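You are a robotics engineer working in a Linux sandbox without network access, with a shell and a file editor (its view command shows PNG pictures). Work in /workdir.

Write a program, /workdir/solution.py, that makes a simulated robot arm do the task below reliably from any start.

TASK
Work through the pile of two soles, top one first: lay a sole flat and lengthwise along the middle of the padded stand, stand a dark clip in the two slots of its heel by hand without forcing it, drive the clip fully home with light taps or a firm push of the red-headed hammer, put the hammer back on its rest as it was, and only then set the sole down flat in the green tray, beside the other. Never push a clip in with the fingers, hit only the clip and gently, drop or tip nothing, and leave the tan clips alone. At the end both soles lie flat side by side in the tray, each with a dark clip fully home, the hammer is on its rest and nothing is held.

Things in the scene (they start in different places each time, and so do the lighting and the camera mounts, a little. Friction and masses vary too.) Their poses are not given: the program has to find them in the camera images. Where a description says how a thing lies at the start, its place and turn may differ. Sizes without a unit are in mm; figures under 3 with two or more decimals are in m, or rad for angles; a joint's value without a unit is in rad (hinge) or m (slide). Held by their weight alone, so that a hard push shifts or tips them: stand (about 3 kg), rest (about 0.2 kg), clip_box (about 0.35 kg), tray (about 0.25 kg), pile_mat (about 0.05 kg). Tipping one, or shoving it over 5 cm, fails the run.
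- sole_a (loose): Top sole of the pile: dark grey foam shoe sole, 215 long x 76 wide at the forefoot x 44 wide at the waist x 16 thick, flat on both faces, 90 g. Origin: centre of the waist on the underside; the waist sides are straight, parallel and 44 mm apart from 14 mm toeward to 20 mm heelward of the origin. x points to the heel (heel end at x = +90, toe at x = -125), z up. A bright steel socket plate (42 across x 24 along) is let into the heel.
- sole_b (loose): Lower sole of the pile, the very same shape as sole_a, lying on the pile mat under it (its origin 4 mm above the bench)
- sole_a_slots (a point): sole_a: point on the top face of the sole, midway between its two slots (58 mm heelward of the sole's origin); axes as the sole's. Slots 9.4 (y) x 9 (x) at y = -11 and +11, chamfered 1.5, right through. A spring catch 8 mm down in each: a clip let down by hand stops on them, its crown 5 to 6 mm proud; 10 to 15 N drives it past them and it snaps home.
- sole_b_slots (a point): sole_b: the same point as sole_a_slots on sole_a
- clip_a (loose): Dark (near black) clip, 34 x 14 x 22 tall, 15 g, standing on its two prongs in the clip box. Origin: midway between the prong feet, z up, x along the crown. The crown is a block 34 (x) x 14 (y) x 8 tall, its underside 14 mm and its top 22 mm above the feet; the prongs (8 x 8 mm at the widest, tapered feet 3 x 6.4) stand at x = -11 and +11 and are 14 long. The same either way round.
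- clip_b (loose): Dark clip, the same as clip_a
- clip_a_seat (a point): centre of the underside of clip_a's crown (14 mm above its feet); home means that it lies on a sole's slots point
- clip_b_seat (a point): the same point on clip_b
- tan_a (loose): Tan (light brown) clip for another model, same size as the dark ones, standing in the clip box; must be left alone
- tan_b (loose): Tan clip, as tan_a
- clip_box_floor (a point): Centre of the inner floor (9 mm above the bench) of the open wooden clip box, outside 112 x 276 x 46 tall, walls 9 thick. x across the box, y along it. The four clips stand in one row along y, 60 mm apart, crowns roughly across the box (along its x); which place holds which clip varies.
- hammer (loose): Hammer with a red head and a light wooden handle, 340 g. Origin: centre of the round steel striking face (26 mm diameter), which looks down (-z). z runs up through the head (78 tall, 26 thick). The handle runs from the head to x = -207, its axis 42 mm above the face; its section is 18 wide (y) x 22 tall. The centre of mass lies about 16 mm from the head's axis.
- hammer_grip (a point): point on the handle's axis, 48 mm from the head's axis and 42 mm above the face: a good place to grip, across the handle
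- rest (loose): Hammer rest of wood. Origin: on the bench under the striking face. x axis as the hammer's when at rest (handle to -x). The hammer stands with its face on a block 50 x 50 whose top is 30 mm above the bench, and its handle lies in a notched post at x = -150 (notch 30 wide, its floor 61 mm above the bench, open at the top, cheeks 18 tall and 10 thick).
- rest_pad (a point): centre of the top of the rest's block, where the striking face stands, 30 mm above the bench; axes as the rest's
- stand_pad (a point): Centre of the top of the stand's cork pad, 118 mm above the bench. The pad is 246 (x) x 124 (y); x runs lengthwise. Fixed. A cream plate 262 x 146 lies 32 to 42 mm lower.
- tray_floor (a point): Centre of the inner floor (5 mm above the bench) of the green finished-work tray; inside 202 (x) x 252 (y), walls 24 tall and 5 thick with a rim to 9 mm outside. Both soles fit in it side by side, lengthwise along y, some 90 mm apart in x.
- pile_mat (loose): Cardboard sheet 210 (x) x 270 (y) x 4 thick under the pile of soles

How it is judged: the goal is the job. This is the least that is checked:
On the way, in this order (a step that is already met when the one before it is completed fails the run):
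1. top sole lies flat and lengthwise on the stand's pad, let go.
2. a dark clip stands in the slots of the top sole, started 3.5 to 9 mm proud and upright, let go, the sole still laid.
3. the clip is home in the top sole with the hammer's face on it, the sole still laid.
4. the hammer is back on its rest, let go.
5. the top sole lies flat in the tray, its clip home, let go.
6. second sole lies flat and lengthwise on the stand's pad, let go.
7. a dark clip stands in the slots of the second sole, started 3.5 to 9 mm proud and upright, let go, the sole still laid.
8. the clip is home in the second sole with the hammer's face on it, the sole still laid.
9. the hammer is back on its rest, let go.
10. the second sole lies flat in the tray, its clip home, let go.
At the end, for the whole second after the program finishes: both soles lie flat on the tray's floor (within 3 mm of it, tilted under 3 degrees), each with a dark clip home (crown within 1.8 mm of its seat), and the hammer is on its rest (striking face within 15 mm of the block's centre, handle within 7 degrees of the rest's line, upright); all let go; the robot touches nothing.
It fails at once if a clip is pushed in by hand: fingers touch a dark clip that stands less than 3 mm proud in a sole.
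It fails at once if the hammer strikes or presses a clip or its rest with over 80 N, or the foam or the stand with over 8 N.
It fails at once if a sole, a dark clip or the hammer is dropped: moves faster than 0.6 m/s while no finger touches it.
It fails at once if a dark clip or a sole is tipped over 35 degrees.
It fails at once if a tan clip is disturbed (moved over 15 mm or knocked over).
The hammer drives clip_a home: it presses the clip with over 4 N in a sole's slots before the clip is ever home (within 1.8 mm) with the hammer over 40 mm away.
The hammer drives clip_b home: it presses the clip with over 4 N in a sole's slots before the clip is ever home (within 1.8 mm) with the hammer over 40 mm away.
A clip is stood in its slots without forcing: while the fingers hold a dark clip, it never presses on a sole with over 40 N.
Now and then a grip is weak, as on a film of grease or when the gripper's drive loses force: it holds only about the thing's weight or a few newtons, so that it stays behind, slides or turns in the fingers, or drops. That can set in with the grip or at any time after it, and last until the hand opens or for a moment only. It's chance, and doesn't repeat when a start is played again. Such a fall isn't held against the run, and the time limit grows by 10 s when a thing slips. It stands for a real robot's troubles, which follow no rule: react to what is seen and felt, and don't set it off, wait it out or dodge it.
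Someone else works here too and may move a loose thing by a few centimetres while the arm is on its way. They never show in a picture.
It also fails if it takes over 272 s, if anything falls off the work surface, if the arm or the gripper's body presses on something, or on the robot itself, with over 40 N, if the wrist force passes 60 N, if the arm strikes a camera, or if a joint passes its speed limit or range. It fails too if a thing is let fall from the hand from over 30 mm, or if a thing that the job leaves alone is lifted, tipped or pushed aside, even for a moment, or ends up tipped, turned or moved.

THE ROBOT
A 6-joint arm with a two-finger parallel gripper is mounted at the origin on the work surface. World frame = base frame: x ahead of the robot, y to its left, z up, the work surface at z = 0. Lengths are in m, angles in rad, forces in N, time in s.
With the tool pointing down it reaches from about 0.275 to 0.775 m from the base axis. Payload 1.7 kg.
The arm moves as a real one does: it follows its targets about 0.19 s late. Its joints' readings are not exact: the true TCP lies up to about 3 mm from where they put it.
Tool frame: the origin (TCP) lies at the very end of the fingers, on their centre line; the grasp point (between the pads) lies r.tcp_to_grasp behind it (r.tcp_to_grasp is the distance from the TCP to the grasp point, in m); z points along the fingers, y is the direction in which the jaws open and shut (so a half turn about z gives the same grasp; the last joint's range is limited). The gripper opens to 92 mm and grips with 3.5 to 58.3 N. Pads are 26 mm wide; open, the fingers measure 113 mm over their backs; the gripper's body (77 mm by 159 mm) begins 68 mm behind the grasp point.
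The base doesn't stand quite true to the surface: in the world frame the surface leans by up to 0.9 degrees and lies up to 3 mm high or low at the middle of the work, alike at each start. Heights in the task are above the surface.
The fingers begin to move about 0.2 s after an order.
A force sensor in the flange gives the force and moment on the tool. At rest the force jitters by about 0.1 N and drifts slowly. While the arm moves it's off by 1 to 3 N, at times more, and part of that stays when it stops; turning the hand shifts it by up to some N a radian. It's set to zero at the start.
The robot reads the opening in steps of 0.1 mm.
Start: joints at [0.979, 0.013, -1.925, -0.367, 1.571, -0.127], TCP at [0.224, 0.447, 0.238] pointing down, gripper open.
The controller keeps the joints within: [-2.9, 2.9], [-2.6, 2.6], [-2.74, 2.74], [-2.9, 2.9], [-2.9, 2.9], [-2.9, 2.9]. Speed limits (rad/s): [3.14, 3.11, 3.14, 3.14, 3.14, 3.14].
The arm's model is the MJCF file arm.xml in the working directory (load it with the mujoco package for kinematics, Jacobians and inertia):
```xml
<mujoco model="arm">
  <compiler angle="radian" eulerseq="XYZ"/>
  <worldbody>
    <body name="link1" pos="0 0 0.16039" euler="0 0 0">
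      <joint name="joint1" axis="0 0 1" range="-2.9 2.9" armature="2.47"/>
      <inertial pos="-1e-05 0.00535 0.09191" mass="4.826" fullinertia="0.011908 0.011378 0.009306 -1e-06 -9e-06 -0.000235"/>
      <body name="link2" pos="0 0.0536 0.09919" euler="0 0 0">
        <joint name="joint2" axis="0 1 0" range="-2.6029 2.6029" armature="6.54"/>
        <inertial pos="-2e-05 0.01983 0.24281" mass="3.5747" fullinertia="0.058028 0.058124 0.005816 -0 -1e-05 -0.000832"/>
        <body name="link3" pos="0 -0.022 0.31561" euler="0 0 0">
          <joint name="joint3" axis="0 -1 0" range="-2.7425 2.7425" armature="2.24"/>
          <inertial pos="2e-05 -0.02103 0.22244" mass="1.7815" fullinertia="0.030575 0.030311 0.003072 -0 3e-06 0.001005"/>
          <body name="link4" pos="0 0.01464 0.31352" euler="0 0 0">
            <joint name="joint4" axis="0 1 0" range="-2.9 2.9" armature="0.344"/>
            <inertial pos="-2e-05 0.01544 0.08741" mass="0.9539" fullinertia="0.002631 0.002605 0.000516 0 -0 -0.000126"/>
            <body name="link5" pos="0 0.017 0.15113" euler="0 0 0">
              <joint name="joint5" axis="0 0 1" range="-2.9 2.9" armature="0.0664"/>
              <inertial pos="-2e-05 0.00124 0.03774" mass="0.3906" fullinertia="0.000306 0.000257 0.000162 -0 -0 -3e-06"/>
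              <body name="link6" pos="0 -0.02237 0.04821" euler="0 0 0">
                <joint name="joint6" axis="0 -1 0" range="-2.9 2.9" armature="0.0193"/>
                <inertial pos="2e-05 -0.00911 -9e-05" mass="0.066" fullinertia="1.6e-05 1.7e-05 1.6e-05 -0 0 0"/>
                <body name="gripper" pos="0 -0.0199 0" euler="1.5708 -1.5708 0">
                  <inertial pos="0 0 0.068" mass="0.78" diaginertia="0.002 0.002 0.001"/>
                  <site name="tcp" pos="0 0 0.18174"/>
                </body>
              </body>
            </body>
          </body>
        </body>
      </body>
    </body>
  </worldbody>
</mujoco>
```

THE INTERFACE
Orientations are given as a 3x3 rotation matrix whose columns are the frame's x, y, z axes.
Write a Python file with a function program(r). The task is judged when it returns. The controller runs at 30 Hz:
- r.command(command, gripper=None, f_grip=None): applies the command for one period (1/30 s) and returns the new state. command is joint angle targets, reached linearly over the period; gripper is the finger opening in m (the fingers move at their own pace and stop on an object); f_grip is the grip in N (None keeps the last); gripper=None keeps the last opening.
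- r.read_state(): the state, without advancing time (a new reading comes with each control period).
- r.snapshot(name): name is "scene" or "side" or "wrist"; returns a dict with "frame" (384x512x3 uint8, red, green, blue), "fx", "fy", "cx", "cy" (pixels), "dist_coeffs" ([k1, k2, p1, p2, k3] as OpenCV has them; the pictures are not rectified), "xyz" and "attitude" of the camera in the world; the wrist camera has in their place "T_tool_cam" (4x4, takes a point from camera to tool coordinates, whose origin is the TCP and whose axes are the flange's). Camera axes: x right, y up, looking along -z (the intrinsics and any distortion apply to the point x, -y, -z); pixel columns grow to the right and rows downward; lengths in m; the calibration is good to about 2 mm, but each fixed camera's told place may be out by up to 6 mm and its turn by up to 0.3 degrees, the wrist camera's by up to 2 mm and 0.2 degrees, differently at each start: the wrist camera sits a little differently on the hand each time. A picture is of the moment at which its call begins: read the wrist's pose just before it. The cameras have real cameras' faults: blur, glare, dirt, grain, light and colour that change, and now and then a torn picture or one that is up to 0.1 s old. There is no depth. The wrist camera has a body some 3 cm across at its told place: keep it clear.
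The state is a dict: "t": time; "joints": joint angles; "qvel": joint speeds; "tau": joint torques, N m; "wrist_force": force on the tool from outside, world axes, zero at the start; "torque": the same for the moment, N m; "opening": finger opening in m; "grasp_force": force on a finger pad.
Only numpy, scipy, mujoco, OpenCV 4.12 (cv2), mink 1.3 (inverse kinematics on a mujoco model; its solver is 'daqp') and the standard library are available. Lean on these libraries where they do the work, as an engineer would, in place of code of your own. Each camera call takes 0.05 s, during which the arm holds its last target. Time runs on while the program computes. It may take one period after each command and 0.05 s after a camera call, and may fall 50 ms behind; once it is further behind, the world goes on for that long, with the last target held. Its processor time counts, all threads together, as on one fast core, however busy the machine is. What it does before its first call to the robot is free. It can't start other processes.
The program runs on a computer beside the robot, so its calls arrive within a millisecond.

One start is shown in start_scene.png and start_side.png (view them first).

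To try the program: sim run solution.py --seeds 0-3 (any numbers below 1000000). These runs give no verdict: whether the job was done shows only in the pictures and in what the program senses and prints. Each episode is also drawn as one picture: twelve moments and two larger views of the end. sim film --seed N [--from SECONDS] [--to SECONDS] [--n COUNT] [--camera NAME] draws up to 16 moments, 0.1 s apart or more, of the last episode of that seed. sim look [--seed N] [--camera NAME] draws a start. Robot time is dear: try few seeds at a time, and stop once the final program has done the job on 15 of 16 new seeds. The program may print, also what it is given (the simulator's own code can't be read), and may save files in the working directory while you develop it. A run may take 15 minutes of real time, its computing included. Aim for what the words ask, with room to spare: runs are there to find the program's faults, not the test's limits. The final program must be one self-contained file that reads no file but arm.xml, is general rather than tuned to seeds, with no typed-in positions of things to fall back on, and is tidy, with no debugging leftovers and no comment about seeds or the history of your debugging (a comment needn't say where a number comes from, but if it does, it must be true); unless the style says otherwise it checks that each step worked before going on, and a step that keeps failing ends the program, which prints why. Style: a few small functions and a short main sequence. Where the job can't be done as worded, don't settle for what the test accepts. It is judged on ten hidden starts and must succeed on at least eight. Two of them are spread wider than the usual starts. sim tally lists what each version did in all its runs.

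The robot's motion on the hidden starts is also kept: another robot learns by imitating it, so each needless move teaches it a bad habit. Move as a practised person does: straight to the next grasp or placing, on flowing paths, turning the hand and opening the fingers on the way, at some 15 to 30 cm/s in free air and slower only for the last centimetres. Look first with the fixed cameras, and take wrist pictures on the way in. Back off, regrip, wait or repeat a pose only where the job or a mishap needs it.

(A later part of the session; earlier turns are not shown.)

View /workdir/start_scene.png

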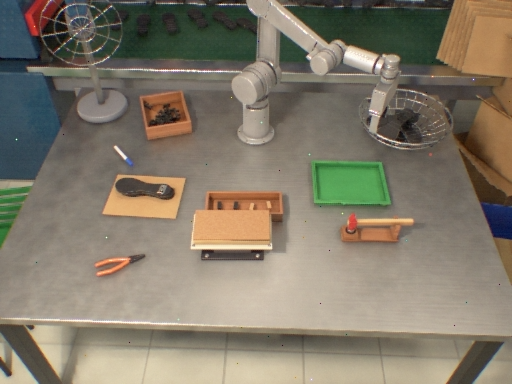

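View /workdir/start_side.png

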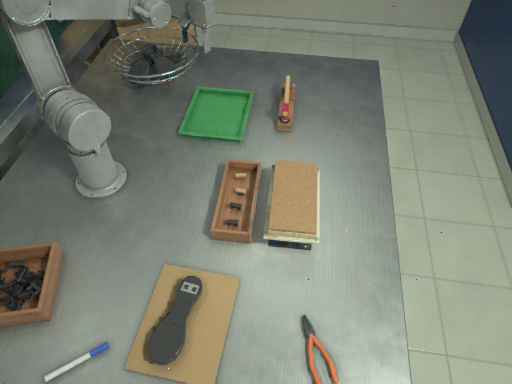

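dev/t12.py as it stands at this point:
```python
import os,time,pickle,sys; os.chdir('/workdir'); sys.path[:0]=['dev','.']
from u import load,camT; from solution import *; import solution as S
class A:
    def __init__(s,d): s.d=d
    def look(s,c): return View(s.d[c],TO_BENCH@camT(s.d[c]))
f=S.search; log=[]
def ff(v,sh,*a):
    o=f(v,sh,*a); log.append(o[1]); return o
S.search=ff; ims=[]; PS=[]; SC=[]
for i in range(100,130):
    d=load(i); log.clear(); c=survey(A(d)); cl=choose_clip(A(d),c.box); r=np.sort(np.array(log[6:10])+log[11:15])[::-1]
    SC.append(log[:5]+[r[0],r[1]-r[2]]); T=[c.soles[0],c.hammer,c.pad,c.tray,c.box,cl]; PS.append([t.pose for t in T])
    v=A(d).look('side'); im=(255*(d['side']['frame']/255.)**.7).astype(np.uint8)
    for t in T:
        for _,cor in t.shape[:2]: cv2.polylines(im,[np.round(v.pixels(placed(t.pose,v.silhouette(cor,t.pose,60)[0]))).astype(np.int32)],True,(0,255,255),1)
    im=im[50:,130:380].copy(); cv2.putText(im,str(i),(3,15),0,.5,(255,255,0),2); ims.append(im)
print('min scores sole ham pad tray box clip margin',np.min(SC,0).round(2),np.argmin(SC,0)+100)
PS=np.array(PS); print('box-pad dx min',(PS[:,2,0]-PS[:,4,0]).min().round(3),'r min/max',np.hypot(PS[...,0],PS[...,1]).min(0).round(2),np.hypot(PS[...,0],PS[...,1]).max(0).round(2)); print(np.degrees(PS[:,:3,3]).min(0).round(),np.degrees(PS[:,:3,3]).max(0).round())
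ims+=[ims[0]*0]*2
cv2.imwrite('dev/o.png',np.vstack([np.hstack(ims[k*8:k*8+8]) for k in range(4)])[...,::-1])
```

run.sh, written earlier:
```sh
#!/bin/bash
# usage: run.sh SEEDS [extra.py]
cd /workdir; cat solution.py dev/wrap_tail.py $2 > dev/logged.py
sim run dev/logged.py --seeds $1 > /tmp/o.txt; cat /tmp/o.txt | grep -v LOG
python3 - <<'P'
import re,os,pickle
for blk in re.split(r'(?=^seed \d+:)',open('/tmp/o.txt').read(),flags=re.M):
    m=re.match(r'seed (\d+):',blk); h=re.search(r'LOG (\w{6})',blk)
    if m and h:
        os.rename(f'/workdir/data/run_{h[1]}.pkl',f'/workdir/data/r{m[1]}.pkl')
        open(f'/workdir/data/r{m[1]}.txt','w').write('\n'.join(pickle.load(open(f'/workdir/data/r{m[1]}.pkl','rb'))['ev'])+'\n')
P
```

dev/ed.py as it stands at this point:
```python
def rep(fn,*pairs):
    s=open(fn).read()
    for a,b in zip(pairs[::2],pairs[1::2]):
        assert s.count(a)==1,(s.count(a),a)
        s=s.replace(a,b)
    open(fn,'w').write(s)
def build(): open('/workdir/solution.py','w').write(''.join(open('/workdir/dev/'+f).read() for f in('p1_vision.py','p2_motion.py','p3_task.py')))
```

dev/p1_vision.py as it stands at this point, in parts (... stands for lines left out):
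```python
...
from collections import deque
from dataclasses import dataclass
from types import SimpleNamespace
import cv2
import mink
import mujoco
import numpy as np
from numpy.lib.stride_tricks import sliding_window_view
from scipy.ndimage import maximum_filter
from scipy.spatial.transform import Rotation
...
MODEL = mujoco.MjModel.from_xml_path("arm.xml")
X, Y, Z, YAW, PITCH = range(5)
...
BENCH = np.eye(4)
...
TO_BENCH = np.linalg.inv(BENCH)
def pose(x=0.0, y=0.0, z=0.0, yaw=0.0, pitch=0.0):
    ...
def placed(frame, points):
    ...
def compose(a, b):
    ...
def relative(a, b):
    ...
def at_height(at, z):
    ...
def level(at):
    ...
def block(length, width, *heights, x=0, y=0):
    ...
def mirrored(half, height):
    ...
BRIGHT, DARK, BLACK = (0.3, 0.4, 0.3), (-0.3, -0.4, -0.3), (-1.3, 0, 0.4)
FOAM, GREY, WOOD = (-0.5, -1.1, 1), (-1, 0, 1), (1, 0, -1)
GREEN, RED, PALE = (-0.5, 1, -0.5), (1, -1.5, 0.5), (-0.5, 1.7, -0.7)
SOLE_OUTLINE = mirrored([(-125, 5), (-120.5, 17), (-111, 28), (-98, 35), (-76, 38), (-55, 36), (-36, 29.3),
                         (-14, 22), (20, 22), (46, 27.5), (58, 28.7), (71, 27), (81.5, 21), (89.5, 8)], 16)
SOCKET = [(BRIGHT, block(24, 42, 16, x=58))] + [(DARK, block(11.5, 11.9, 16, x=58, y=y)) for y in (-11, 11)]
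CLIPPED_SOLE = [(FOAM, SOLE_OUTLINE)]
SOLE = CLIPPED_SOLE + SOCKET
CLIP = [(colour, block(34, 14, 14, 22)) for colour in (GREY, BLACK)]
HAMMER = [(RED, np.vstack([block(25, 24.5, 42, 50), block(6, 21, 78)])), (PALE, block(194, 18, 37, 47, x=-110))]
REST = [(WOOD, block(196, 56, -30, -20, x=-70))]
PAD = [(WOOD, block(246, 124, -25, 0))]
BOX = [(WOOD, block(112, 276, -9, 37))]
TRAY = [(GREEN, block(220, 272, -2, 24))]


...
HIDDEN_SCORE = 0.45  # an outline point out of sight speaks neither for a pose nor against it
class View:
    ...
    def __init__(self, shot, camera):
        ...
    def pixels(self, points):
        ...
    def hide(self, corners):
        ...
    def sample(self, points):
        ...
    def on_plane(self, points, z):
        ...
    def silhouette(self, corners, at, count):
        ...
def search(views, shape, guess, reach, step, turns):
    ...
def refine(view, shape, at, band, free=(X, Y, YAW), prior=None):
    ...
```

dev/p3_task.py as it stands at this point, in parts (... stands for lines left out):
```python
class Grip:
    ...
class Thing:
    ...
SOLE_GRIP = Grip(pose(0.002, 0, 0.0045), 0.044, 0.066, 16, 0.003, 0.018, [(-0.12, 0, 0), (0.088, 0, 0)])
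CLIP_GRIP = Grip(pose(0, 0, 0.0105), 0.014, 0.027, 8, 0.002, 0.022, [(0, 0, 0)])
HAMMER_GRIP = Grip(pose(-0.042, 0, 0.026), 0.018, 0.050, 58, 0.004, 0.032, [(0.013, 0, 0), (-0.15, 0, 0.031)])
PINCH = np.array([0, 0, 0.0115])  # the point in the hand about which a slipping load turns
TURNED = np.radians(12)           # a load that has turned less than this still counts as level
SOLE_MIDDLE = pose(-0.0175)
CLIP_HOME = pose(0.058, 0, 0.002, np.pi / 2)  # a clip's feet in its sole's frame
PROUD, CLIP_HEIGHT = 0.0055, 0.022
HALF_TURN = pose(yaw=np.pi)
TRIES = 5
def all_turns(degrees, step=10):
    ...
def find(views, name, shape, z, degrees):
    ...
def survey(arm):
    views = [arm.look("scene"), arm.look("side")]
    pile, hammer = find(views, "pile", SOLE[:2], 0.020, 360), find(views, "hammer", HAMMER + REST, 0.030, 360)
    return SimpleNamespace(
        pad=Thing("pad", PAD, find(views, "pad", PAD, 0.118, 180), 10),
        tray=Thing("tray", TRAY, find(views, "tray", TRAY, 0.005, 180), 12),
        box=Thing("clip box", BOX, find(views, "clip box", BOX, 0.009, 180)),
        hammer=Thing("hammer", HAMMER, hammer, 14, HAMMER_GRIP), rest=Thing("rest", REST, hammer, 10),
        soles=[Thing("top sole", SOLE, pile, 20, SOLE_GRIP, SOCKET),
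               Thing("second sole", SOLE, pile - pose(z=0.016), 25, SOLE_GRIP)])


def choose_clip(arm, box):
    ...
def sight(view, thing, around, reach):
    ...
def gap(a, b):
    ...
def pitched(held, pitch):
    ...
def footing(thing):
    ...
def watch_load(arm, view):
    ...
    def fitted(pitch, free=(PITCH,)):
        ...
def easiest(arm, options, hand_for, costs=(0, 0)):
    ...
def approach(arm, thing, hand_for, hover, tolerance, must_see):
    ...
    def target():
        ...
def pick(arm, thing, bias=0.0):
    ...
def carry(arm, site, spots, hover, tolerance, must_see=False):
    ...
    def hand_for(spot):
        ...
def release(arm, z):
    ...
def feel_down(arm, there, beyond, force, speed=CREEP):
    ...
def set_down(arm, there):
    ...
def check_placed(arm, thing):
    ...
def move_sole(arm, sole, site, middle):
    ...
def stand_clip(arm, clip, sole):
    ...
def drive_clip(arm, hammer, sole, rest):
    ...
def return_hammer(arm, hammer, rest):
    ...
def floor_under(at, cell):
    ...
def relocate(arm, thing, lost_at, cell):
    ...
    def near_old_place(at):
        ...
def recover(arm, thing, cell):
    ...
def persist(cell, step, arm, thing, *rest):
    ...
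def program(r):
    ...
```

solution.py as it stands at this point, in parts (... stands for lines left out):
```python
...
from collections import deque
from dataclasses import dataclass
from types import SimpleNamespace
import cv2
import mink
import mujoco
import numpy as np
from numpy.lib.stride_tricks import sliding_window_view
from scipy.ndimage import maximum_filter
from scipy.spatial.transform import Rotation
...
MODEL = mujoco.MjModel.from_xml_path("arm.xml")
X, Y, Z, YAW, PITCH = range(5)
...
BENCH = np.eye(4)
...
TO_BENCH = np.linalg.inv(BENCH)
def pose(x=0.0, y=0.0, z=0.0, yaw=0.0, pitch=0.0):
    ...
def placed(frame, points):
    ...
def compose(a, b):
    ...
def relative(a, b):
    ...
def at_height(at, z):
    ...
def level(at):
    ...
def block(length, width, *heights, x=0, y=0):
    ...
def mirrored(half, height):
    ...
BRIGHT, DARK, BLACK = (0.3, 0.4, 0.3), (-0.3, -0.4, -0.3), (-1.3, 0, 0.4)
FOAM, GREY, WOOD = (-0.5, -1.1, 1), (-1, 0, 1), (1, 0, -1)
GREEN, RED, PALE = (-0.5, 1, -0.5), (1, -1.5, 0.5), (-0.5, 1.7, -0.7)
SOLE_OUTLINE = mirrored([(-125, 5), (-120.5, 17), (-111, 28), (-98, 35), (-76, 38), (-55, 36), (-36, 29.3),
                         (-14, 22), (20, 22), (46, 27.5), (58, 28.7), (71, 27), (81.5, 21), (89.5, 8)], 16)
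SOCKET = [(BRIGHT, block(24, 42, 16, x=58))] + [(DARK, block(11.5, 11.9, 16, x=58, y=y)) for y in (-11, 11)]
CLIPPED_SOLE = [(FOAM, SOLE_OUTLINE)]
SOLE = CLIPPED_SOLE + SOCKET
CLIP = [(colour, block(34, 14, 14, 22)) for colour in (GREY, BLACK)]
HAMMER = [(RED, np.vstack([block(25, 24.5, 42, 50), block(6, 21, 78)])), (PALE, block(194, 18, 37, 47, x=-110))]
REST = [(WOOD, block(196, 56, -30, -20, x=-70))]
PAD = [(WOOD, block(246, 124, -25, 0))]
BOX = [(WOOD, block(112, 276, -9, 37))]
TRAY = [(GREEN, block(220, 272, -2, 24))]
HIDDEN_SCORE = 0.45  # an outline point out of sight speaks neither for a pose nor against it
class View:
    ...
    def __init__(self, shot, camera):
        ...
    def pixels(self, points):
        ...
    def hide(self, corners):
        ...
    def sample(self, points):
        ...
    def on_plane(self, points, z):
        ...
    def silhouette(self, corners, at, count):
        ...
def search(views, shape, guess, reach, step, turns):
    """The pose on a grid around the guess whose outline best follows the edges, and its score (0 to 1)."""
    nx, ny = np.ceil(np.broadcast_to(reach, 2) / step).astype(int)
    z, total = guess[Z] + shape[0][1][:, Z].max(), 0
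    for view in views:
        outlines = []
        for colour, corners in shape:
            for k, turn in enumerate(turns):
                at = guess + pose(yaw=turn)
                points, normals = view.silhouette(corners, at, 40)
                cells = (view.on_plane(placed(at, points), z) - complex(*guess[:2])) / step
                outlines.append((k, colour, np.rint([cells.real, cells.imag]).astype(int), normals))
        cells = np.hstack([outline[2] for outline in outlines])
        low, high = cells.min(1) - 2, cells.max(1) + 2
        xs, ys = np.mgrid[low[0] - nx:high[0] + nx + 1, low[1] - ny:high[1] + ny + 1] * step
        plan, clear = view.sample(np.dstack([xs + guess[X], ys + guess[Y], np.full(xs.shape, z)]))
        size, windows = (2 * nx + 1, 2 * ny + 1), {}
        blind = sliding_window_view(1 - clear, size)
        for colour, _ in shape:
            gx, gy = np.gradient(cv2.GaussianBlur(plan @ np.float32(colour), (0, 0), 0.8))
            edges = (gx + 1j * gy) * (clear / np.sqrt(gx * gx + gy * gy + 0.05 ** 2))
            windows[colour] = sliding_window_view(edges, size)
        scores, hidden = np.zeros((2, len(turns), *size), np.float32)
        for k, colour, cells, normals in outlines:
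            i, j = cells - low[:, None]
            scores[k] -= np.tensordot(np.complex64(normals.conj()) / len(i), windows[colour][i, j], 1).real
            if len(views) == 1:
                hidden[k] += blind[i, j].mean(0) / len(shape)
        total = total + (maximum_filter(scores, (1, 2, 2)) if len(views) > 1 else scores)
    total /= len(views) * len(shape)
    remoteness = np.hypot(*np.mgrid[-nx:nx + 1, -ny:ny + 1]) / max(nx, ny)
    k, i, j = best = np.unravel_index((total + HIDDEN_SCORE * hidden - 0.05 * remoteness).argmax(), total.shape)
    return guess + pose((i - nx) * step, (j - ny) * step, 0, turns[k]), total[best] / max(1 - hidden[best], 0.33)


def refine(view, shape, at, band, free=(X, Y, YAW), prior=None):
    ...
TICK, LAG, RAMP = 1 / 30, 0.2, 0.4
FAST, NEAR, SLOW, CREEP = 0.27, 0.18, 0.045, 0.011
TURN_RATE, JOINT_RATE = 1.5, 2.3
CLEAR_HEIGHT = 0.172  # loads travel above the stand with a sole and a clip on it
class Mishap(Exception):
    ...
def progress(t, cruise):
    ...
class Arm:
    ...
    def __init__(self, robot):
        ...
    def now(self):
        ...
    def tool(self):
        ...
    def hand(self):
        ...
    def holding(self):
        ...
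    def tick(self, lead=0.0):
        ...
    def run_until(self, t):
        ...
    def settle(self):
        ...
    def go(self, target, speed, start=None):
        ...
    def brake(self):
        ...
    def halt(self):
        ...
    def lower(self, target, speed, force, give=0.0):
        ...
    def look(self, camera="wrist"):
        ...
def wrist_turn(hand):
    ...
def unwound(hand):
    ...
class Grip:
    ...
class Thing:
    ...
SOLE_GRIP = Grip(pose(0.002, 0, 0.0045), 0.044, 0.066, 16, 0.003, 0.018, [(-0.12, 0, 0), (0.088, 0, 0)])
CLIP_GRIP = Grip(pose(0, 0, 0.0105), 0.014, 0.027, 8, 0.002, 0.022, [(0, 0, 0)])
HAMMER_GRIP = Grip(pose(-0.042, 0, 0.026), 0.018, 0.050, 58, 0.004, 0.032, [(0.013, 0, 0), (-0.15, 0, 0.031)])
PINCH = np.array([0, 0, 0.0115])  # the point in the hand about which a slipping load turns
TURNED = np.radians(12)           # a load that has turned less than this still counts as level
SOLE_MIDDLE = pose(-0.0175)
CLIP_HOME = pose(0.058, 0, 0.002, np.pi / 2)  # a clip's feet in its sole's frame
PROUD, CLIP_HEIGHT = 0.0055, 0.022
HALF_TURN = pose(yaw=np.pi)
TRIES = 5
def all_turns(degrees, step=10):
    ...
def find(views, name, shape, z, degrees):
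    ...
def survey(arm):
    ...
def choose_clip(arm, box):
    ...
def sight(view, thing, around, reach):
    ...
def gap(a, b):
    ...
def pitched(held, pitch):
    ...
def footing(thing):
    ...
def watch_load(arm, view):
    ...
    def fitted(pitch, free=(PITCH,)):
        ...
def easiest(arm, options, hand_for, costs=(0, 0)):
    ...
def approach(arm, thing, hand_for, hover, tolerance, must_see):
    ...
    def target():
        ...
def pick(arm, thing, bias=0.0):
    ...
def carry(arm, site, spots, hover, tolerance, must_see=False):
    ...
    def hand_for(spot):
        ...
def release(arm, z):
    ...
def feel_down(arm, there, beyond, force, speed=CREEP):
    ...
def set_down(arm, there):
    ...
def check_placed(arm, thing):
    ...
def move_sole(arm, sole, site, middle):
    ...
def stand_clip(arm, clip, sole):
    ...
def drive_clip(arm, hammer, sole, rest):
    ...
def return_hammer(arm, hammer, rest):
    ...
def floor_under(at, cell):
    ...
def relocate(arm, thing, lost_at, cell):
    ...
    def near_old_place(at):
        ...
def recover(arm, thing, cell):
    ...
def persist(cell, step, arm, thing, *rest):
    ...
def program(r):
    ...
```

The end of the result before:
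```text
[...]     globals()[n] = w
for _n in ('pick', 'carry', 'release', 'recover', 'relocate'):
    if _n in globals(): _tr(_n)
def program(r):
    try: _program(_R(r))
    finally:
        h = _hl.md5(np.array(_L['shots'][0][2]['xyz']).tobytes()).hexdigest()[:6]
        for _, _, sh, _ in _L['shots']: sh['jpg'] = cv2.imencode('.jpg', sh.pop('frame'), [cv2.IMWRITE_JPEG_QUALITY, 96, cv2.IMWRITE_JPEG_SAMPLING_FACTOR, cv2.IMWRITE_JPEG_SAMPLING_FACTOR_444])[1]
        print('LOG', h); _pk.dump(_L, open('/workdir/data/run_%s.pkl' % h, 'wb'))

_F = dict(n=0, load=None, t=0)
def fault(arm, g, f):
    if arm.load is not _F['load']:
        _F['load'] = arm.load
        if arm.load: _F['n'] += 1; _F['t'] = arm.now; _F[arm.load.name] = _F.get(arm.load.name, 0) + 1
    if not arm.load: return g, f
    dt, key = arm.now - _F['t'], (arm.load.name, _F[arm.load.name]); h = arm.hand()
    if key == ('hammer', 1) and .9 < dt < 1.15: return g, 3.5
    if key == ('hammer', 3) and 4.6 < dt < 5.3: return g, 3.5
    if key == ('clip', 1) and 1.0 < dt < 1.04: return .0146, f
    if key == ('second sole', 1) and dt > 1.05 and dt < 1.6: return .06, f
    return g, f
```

```bash
cd /workdir && sed -n 305,370p solution.py; cat dev/u.py; cat dev/brief.py; cat dev/ends.py
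```

```bash
cd /workdir && export OMP_NUM_THREADS=1 OPENBLAS_NUM_THREADS=1 && python3 - <<E
import sys; sys.path[:0]=['dev','.']
from u import load; import cv2,numpy as np
d=load(103); e=load(100)
im=np.vstack([np.hstack([x[c]['frame'] for c in('scene','side')]) for x in (d,e)])
cv2.imwrite('dev/o.png',cv2.resize(im,None,fx=1.5,fy=1.5)[...,::-1])
E
```

View /workdir/dev/o.png

```text
        unloaded = np.median(self.lifts)
        while self.now < self.free_at + RAMP:
            self.tick()
            met = self.lifts[-1] - unloaded > force
            if met or give and self.hand()[Z] < target[Z]:
                self.halt()
                return met
        return False

    def look(self, camera="wrist"):
        if self.strokes:
            self.tick(lead=0.025)  # the target is held while the camera works
        self.state = self.robot.read_state()
        tool, shot = self.tool(), self.robot.snapshot(camera)
        if camera != "wrist":
            return View(shot, TO_BENCH @ np.block([[shot["attitude"], np.c_[shot["xyz"]]], [0, 0, 0, 1]]))
        view = View(shot, tool @ self.camera_shift @ shot["T_tool_cam"])
        for side in (-1, 1):
            y = side * (self.state["opening"] * 500 + 5)
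            finger = np.vstack([block(25, 13, 0, y=y), block(34, 22, -85, y=y + 4 * side)])
            view.hide(finger @ tool[:3, :3].T + tool[:3, 3])
        view.clear[340:] = 0  # the fingers' carriages
        return view


def wrist_turn(hand):
    """The last joint's angle for a hand pose; the tool stands 63 mm to the side of the arm's plane."""
    bearing = np.arctan2(hand[Y], hand[X]) - np.arcsin(0.063 / np.hypot(hand[X], hand[Y]))
    return bearing - hand[YAW]


def unwound(hand):
    """The same hand pose, with the yaw that leaves the last joint within half a turn of zero."""
    return hand + pose(yaw=2 * np.pi * np.round(wrist_turn(hand) / (2 * np.pi)))


# ---------------------------------------------------------------- things

@dataclass
class Grip:
    tcp: np.ndarray  # where the fingertips go, in the thing's frame
    width: float
    opening: float
    force: float
    leeway: float    # how closely two sightings must agree before the fingers go in
    hover: float     # height above there at which the fingers are still clear
    feet: list       # the points that touch down first if it turns in the fingers, the heavy end first


@dataclass
class Thing:
    name: str
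    shape: list
    pose: np.ndarray
    swing: float = 6         # how far its turn may be off, in degrees
    grip: Grip = None
    detail: list = None      # the part of the shape to use for the exact fit, if not all of it
    reach: float = 0.05      # how far its place may be off
    area: np.ndarray = None  # the box in which to look for it, or another like it, if it's further off
    held: np.ndarray = None  # its pose in the hand


SOLE_GRIP = Grip(pose(0.002, 0, 0.0045), 0.044, 0.066, 16, 0.003, 0.018, [(-0.12, 0, 0), (0.088, 0, 0)])
CLIP_GRIP = Grip(pose(0, 0, 0.0105), 0.014, 0.027, 8, 0.002, 0.022, [(0, 0, 0)])
HAMMER_GRIP = Grip(pose(-0.042, 0, 0.026), 0.018, 0.050, 58, 0.004, 0.032, [(0.013, 0, 0), (-0.15, 0, 0.031)])
PINCH = np.array([0, 0, 0.0115])  # the point in the hand about which a slipping load turns
import pickle, numpy as np, cv2, mujoco
np.set_printoptions(precision=4,suppress=True,linewidth=160)
M=mujoco.MjModel.from_xml_path('/workdir/arm.xml'); D=mujoco.MjData(M)
def fk(q):
    D.qpos[:]=q; mujoco.mj_kinematics(M,D); T=np.eye(4); T[:3,:3]=D.site_xmat[0].reshape(3,3); T[:3,3]=D.site_xpos[0]; return T
def camT(s,q=None):
    if 'T_tool_cam' in s: return fk(q)@s['T_tool_cam']
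    T=np.eye(4); T[:3,:3]=s['attitude']; T[:3,3]=s['xyz']; return T
def proj(s,T,P):
    c=(P-T[:3,3])@T[:3,:3]; x=c[...,0]/-c[...,2]; y=c[...,1]/c[...,2]
    k=1+s['dist_coeffs'][0]*(x*x+y*y)
    return np.stack([s['fx']*x*k+s['cx'],s['fy']*y*k+s['cy']],-1)
def ortho(s,T,z,x0,x1,y0,y1,res):
    X,Y=np.meshgrid(np.arange(x0,x1,res),np.arange(y0,y1,res),indexing='ij')
    uv=proj(s,T,np.stack([X,Y,np.full_like(X,z)],-1)).astype(np.float32)
    return cv2.remap(s['frame'],uv[...,0],uv[...,1],cv2.INTER_CUBIC)
def load(i): return pickle.load(open(f'/workdir/data/s{i}.pkl','rb'))

def rload(s):
    L=pickle.load(open(f'/workdir/data/r{s}.pkl','rb'))
    for x in L['shots']:
        if 'jpg' in x[2]: x[2]['frame']=cv2.imdecode(x[2]['jpg'],1)
    return L
import sys,re
Q='-q' in sys.argv
for s in [a for a in sys.argv[1:] if a!='-q']:
    print('== seed',s); out=[]; si=[]; he=[]
    def flush():
        if si or he:
            m=[re.search(r'#(\d+) sight .*?\((\S+) (\S+) (\S+) y(\S+) .*s(\S+) f(\S+) (\w+)',l) for l in si]
            ok=[x for x in m if x[8]=='ok']
            t=(' #%s-%s '%(m[0][1],m[-1][1]) if m else '')+''.join('+' if x[8]=='ok' else '.' for x in m)
            if ok:
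                t+=' s%s f%s'%(ok[-1][6],ok[-1][7])
                t+=' dev '+' '.join('%.0f'%(((float(x[2])-float(ok[-1][2]))**2+(float(x[3])-float(ok[-1][3]))**2)**.5) for x in ok[:-1])
            if he:
                h=[re.search(r'held \((\S+) \S+ (\S+) .* p(\S+)\) f(\S+) shift (\S+)',l) for l in he]; t+=' | held %s fmin %s sh %s'%('>'.join(dict.fromkeys('%s,%s,p%s'%(x[1],x[2],x[3]) for x in h)),min(x[4] for x in h),h[-1][5])
            out[-1]+=t
        si.clear(); he.clear()
    for l in open(f'/workdir/data/r{s}.txt').read().splitlines():
        if ' sight ' in l: si.append(l)
        elif ' held ' in l: he.append(l)
        else:
            flush()
            if 'release' in l or ('lower' in l and 'False' in l and 'pick' in out[-1]): continue
            if 'check' in l: out[-1]+=' || chk '+l[l.index('#'):]; continue
            if 'lower' in l: m=re.search(r'to (\S+) -> (\w+) at \(\S+ \S+ (\S+) .* F (\S+)',l); out[-1]+=' || z %s/%s %s F%s'%(m[3],m[1],m[2][0],m[4]); continue
            out.append(re.sub(r'\(.*\)','',l).replace('> ','').strip())
    flush()
    if Q: out=[x for x in out if re.search(r'WEAK|MISHAP|recover|relocate|p-?[1-9]| F F',x) or re.search(r'[+.]{14}',x) or re.search(r'dev.* (\d\d+|[4-9]) ?(\||$)',x)]
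    print('\n'.join(x.replace('      ',' ') for x in out))
import sys,glob,os,cv2,numpy as np
ims=[]
for s in sys.argv[1:]:
    f=max(glob.glob(f'/workdir/pics/film_*_{s}.png'),key=os.path.getmtime); im=cv2.imread(f)[675:]
    w=cv2.resize(im[:,:600],(400,300),interpolation=cv2.INTER_AREA); d=cv2.resize(im[60:450,730:1090],(277,300),interpolation=cv2.INTER_AREA)
    t=np.hstack([w,d]); t=(255*(t/255.)**.8).astype(np.uint8); cv2.putText(t,s,(5,290),0,.8,(0,255,255),2); ims.append(t)
n=2 if len(ims)<=4 else 3; ims+=[ims[0]*0]*(-len(ims)%n)
cv2.imwrite('/workdir/dev/o.png',np.vstack([np.hstack(ims[i:i+n]) for i in range(0,len(ims),n)]))
```

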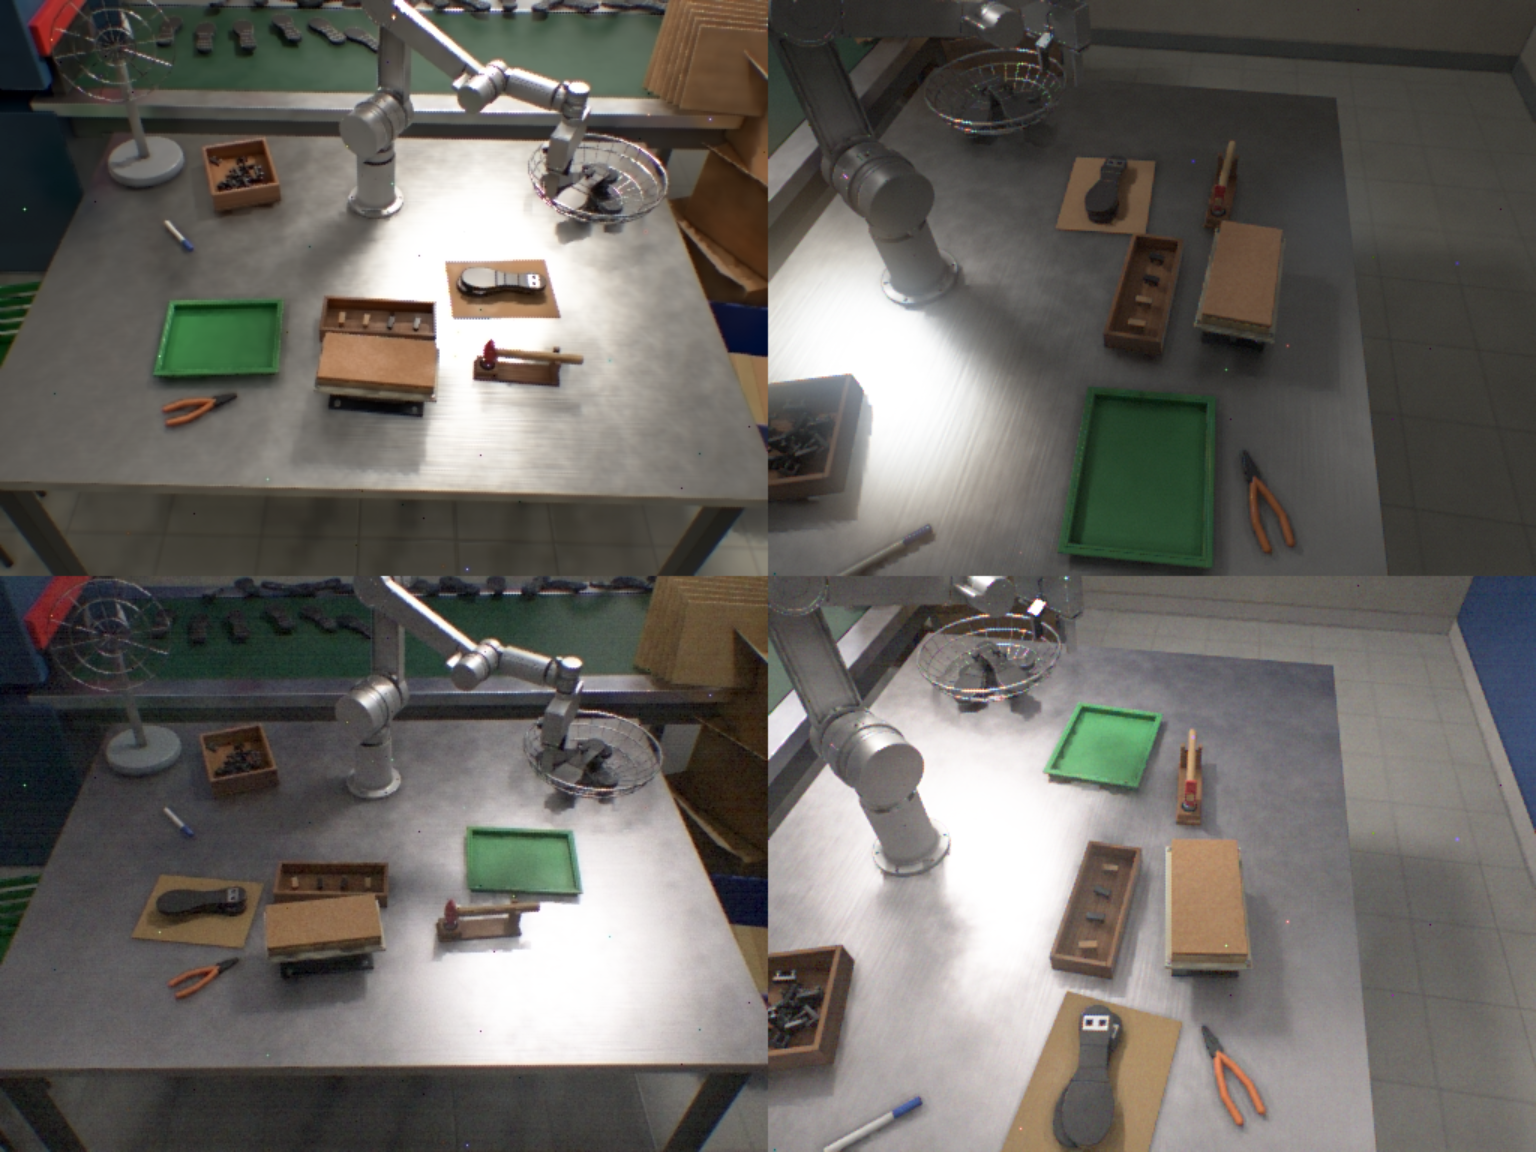

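```bash
cd /workdir && export OMP_NUM_THREADS=1 OPENBLAS_NUM_THREADS=1 && cat > dev/t13.py <<'E'
import os,time,pickle,sys; os.chdir('/workdir'); sys.path[:0]=['dev','.']
from u import load,camT; from solution import *; import solution as S
import inspect
src=inspect.getsource(S.search).replace("    remoteness =","    global TOT; TOT=total\n    remoteness =")
exec(src,S.__dict__)
seeds=list(range(14))+list(range(100,130))
V={i:[View(load(i)[c],TO_BENCH@camT(load(i)[c])) for c in('scene','side')] for i in seeds}
O=SOLE_OUTLINE; P=SOCKET[0]
cands={'foam':[(FOAM,O),P],'grey':[(GREY,O),P],'black':[(BLACK,O),P],'b2':[((-1.3,0,.6),O),P],'b3':[((-1.3,0,1),O),P],'grey+foam':[(GREY,O),(FOAM,O),P],'g15':[((-1.5,0,1.5),O),P],'g2':[((-1.8,0,1.5),O),P],'g2x2':[((-1.8,0,1.5),O),((-1.8,0,1.5),O),P]}
truth={}
for n in ['b3']+[k for k in cands if k!='b3']:
    R=[]
    for i in seeds:
        at,sc=S.search(V[i],cands[n],pose(.5,0,.02),(.3,.6),.009,all_turns(360)); T=S.TOT
        if n=='b3': truth[i]=at
        t=truth[i]; nx,ny=T.shape[1]//2,T.shape[2]//2
        gx,gy=np.mgrid[-nx:nx+1,-ny:ny+1]*.009; near=np.hypot(gx+.5-t[0],gy-t[1])<.09
        same=np.cos(all_turns(360)-t[3])>0
        good=T[same][:,near].max(); R.append((good,good-T[:,~near].max(),good-T[~same][:,near].max()))
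    R=np.array(R); print(n,'min',R.min(0).round(2),[seeds[k] for k in R.argmin(0)],'p10',np.percentile(R,10,0).round(2),'med',np.median(R,0).round(2))
print(np.array([[*truth[i][:2],np.degrees(truth[i][3])] for i in seeds]).round(2).T)
E
python3 dev/t13.py
```

```text
b3 min [0.51 0.06 0.09] [128, 123, 103] p10 [0.61 0.17 0.17] med [0.73 0.24 0.27]
foam min [ 0.43 -0.05  0.08] [103, 103, 103] p10 [0.57 0.13 0.16] med [0.66 0.21 0.25]
grey min [0.51 0.06 0.09] [128, 123, 103] p10 [0.59 0.16 0.18] med [0.72 0.23 0.28]
black min [ 0.43 -0.05  0.08] [103, 103, 5] p10 [0.56 0.1  0.16] med [0.65 0.19 0.24]
b2 min [ 0.44 -0.03  0.09] [103, 103, 5] p10 [0.58 0.14 0.16] med [0.67 0.21 0.25]
grey+foam min [0.5  0.15 0.08] [103, 123, 103] p10 [0.62 0.22 0.15] med [0.7  0.29 0.2 ]
g15 min [0.53 0.07 0.09] [128, 123, 103] p10 [0.62 0.18 0.18] med [0.75 0.24 0.28]
g2 min [0.53 0.06 0.09] [128, 123, 103] p10 [0.62 0.18 0.16] med [0.75 0.24 0.28]
g2x2 min [0.57 0.16 0.06] [128, 128, 103] p10 [0.7  0.22 0.13] med [0.77 0.31 0.22]
[[  0.53   0.35   0.52   0.34   0.41   0.39   0.43   0.36   0.44   0.45   0.51   0.48   0.5    0.44   0.49   0.46   0.5    0.36   0.39   0.47   0.42   0.45
    0.39   0.46   0.44   0.54   0.43   0.42   0.45   0.5    0.49   0.42   0.46   0.54   0.42   0.52   0.46   0.45   0.48   0.41   0.41   0.43   0.5    0.35]
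 [ -0.36   0.32  -0.32   0.3   -0.33   0.41  -0.29   0.36  -0.4    0.36  -0.27  -0.3    0.43   0.33  -0.4    0.42  -0.41   0.35  -0.32  -0.38   0.36  -0.31
   -0.4    0.3    0.39  -0.25  -0.31  -0.39   0.32   0.37  -0.32  -0.37   0.3   -0.35  -0.36  -0.4   -0.37   0.3    0.37  -0.29  -0.38  -0.32   0.39   0.27]
 [ 90.    70.    80.   100.   110.   100.   100.   110.    60.    90.   100.   110.    60.    90.    90.   100.    90.    90.    70.   100.   120.   110.
   90.   110.    70.   100.    80.   100.    90.    90.    90.    90.   120.    70.    80.    90.    80.   100.   100.    80.    70.    90.   110.   100.  ]]
```

```bash
cd /workdir/dev && export OMP_NUM_THREADS=1 OPENBLAS_NUM_THREADS=1 && python3 - <<E
from ed import *
rep('p1_vision.py','SOLE = CLIPPED_SOLE + SOCKET\n','SOLE = CLIPPED_SOLE + SOCKET\nPILE = [(GREY, SOLE_OUTLINE), (FOAM, SOLE_OUTLINE), SOCKET[0]]  # from afar, glare can make the foam look pale\n')
rep('p3_task.py','"pile", SOLE[:2]','"pile", PILE')
build()
E
python3 t12.py; cd ..; dev/run.sh 103; python3 dev/brief.py 103
```

View /workdir/dev/o.png

```text
min scores sole ham pad tray box clip margin [0.5  0.46 0.56 0.66 0.62 1.17 0.27] [103 103 110 109 113 113 106]
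box-pad dx min 0.168 r min/max [0.43 0.55 0.61 0.46 0.43 0.43] [0.65 0.7  0.72 0.69 0.54 0.57]
[ 66. 264.  82.] [123. 278.  97.]
seed 103: ran (77.93 s, 0.33 s of it while the program computed)
  peaks (forces smoothed over 0.04 s; joint_speed as a share of its limit): {'wrist_N': 22.0, 'joint_speed': 0.62}; upsets: ['stand was moved 18 mm at 5.2 s']
  printed:
    the clip slipped out of the fingers; trying again
seed 103 drawn, picture: /workdir/pics/film_69_103.png
1 run
== seed 103
0.30 pick top sole #4-14 +++++++++++ s0.82 f0.97 dev 1 1 1 0 0 0 0 0 1 1
3.20 carry pad #22-24 +++ s0.88 f0.68 dev 4 6 | held -2.0,-4.5,p0.0 fmin 0.59 sh -1.5 || z 121.9/117.5 T F4.6 || chk #25 f0.94 moved 0.6
7.83 pick clip #26-34 .++++++++ s0.71 f0.64 dev 14 3 1 2 2 2 1
11.67 carry top sole
11.83 WEAK clip gf 6.0
12.10 MISHAP the clip slipped out of the fingers
12.10 recover clip
12.47 relocate clip #35-35 .++ s0.87 f0.71 dev 61
13.37 pick clip #36-42 +++++++ s0.66 f0.62 dev 1 1 1 1 2 1
15.78 carry top sole #43-46 ++++ s0.86 f0.81 dev 2 1 0 || z 135.7/133.0 T F3.7
20.05 pick hammer #47-51 +++++ s0.91 f0.70 dev 2 1 1 0
23.60 carry top sole #56-57 ++ s0.96 f0.90 dev 0 | held 42.0,-26.0,p0.0 fmin 0.70 sh -1.5 || z 171.9/164.5 T F21.8
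27.00 pick hammer
27.00 carry rest #61-66 ++++++ s0.96 f0.87 dev 1 1 1 0 0 | held 42.0,-26.0,p0.0 fmin 0.64 sh -1.5 || z 60.8/51.0 T F5.2 || chk #67 f0.51 moved 4.2
30.52 pick top sole #68-70 +++ s0.96 f0.73 dev 2 1
33.75 carry tray #76-83 +++++++. s0.61 f0.33 dev 6 7 7 7 6 6 | held 2.0,-4.5,p0.0 fmin 0.69 sh -1.4 || z 10.2/4.5 T F4.7 || chk #84 f0.62 moved 3.4
38.37 pick second sole #87-93 +++++++ s0.87 f0.89 dev 1 1 0 0 0 0
43.97 carry pad #101-104 ++++ s0.95 f0.55 dev 2 1 1 | held 2.0,-4.5,p0.0 fmin 0.66 sh -1.5 || z 122.3/117.5 T F4.5 || chk #105 f0.69 moved 1.7
48.68 pick clip #106-113 .+++++++ s0.74 f0.71 dev 2 2 1 2 2 1
52.10 carry second sole #114-117 ++++ s0.85 f0.77 dev 1 1 0 || z 135.7/133.0 T F3.0
56.33 pick hammer #118-122 +++++ s0.90 f0.73 dev 3 7 0 0
59.92 carry second sole #127-128 ++ s0.96 f0.90 dev 1 | held 42.0,-26.0,p0.0 fmin 0.65 sh -1.5 || z 167.6/164.5 T F22.1
63.58 pick hammer
63.58 carry rest #132-137 ++++++ s0.95 f0.87 dev 2 2 1 0 0 | held 42.0,-26.0,p0.0 fmin 0.56 sh -1.5 || z 56.3/51.0 T F5.0 || chk #138 f0.69 moved 0.5
67.50 pick second sole #139-142 ++++ s0.95 f0.75 dev 1 0 1
70.82 carry tray #148-156 ++++++++. s0.57 f0.58 dev 1 6 5 5 4 2 1 | held 2.0,-4.5,p0.0 fmin 0.58 sh -1.0 || z 10.3/4.5 T F5.5 || chk #157 f0.62 moved 2.8
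```

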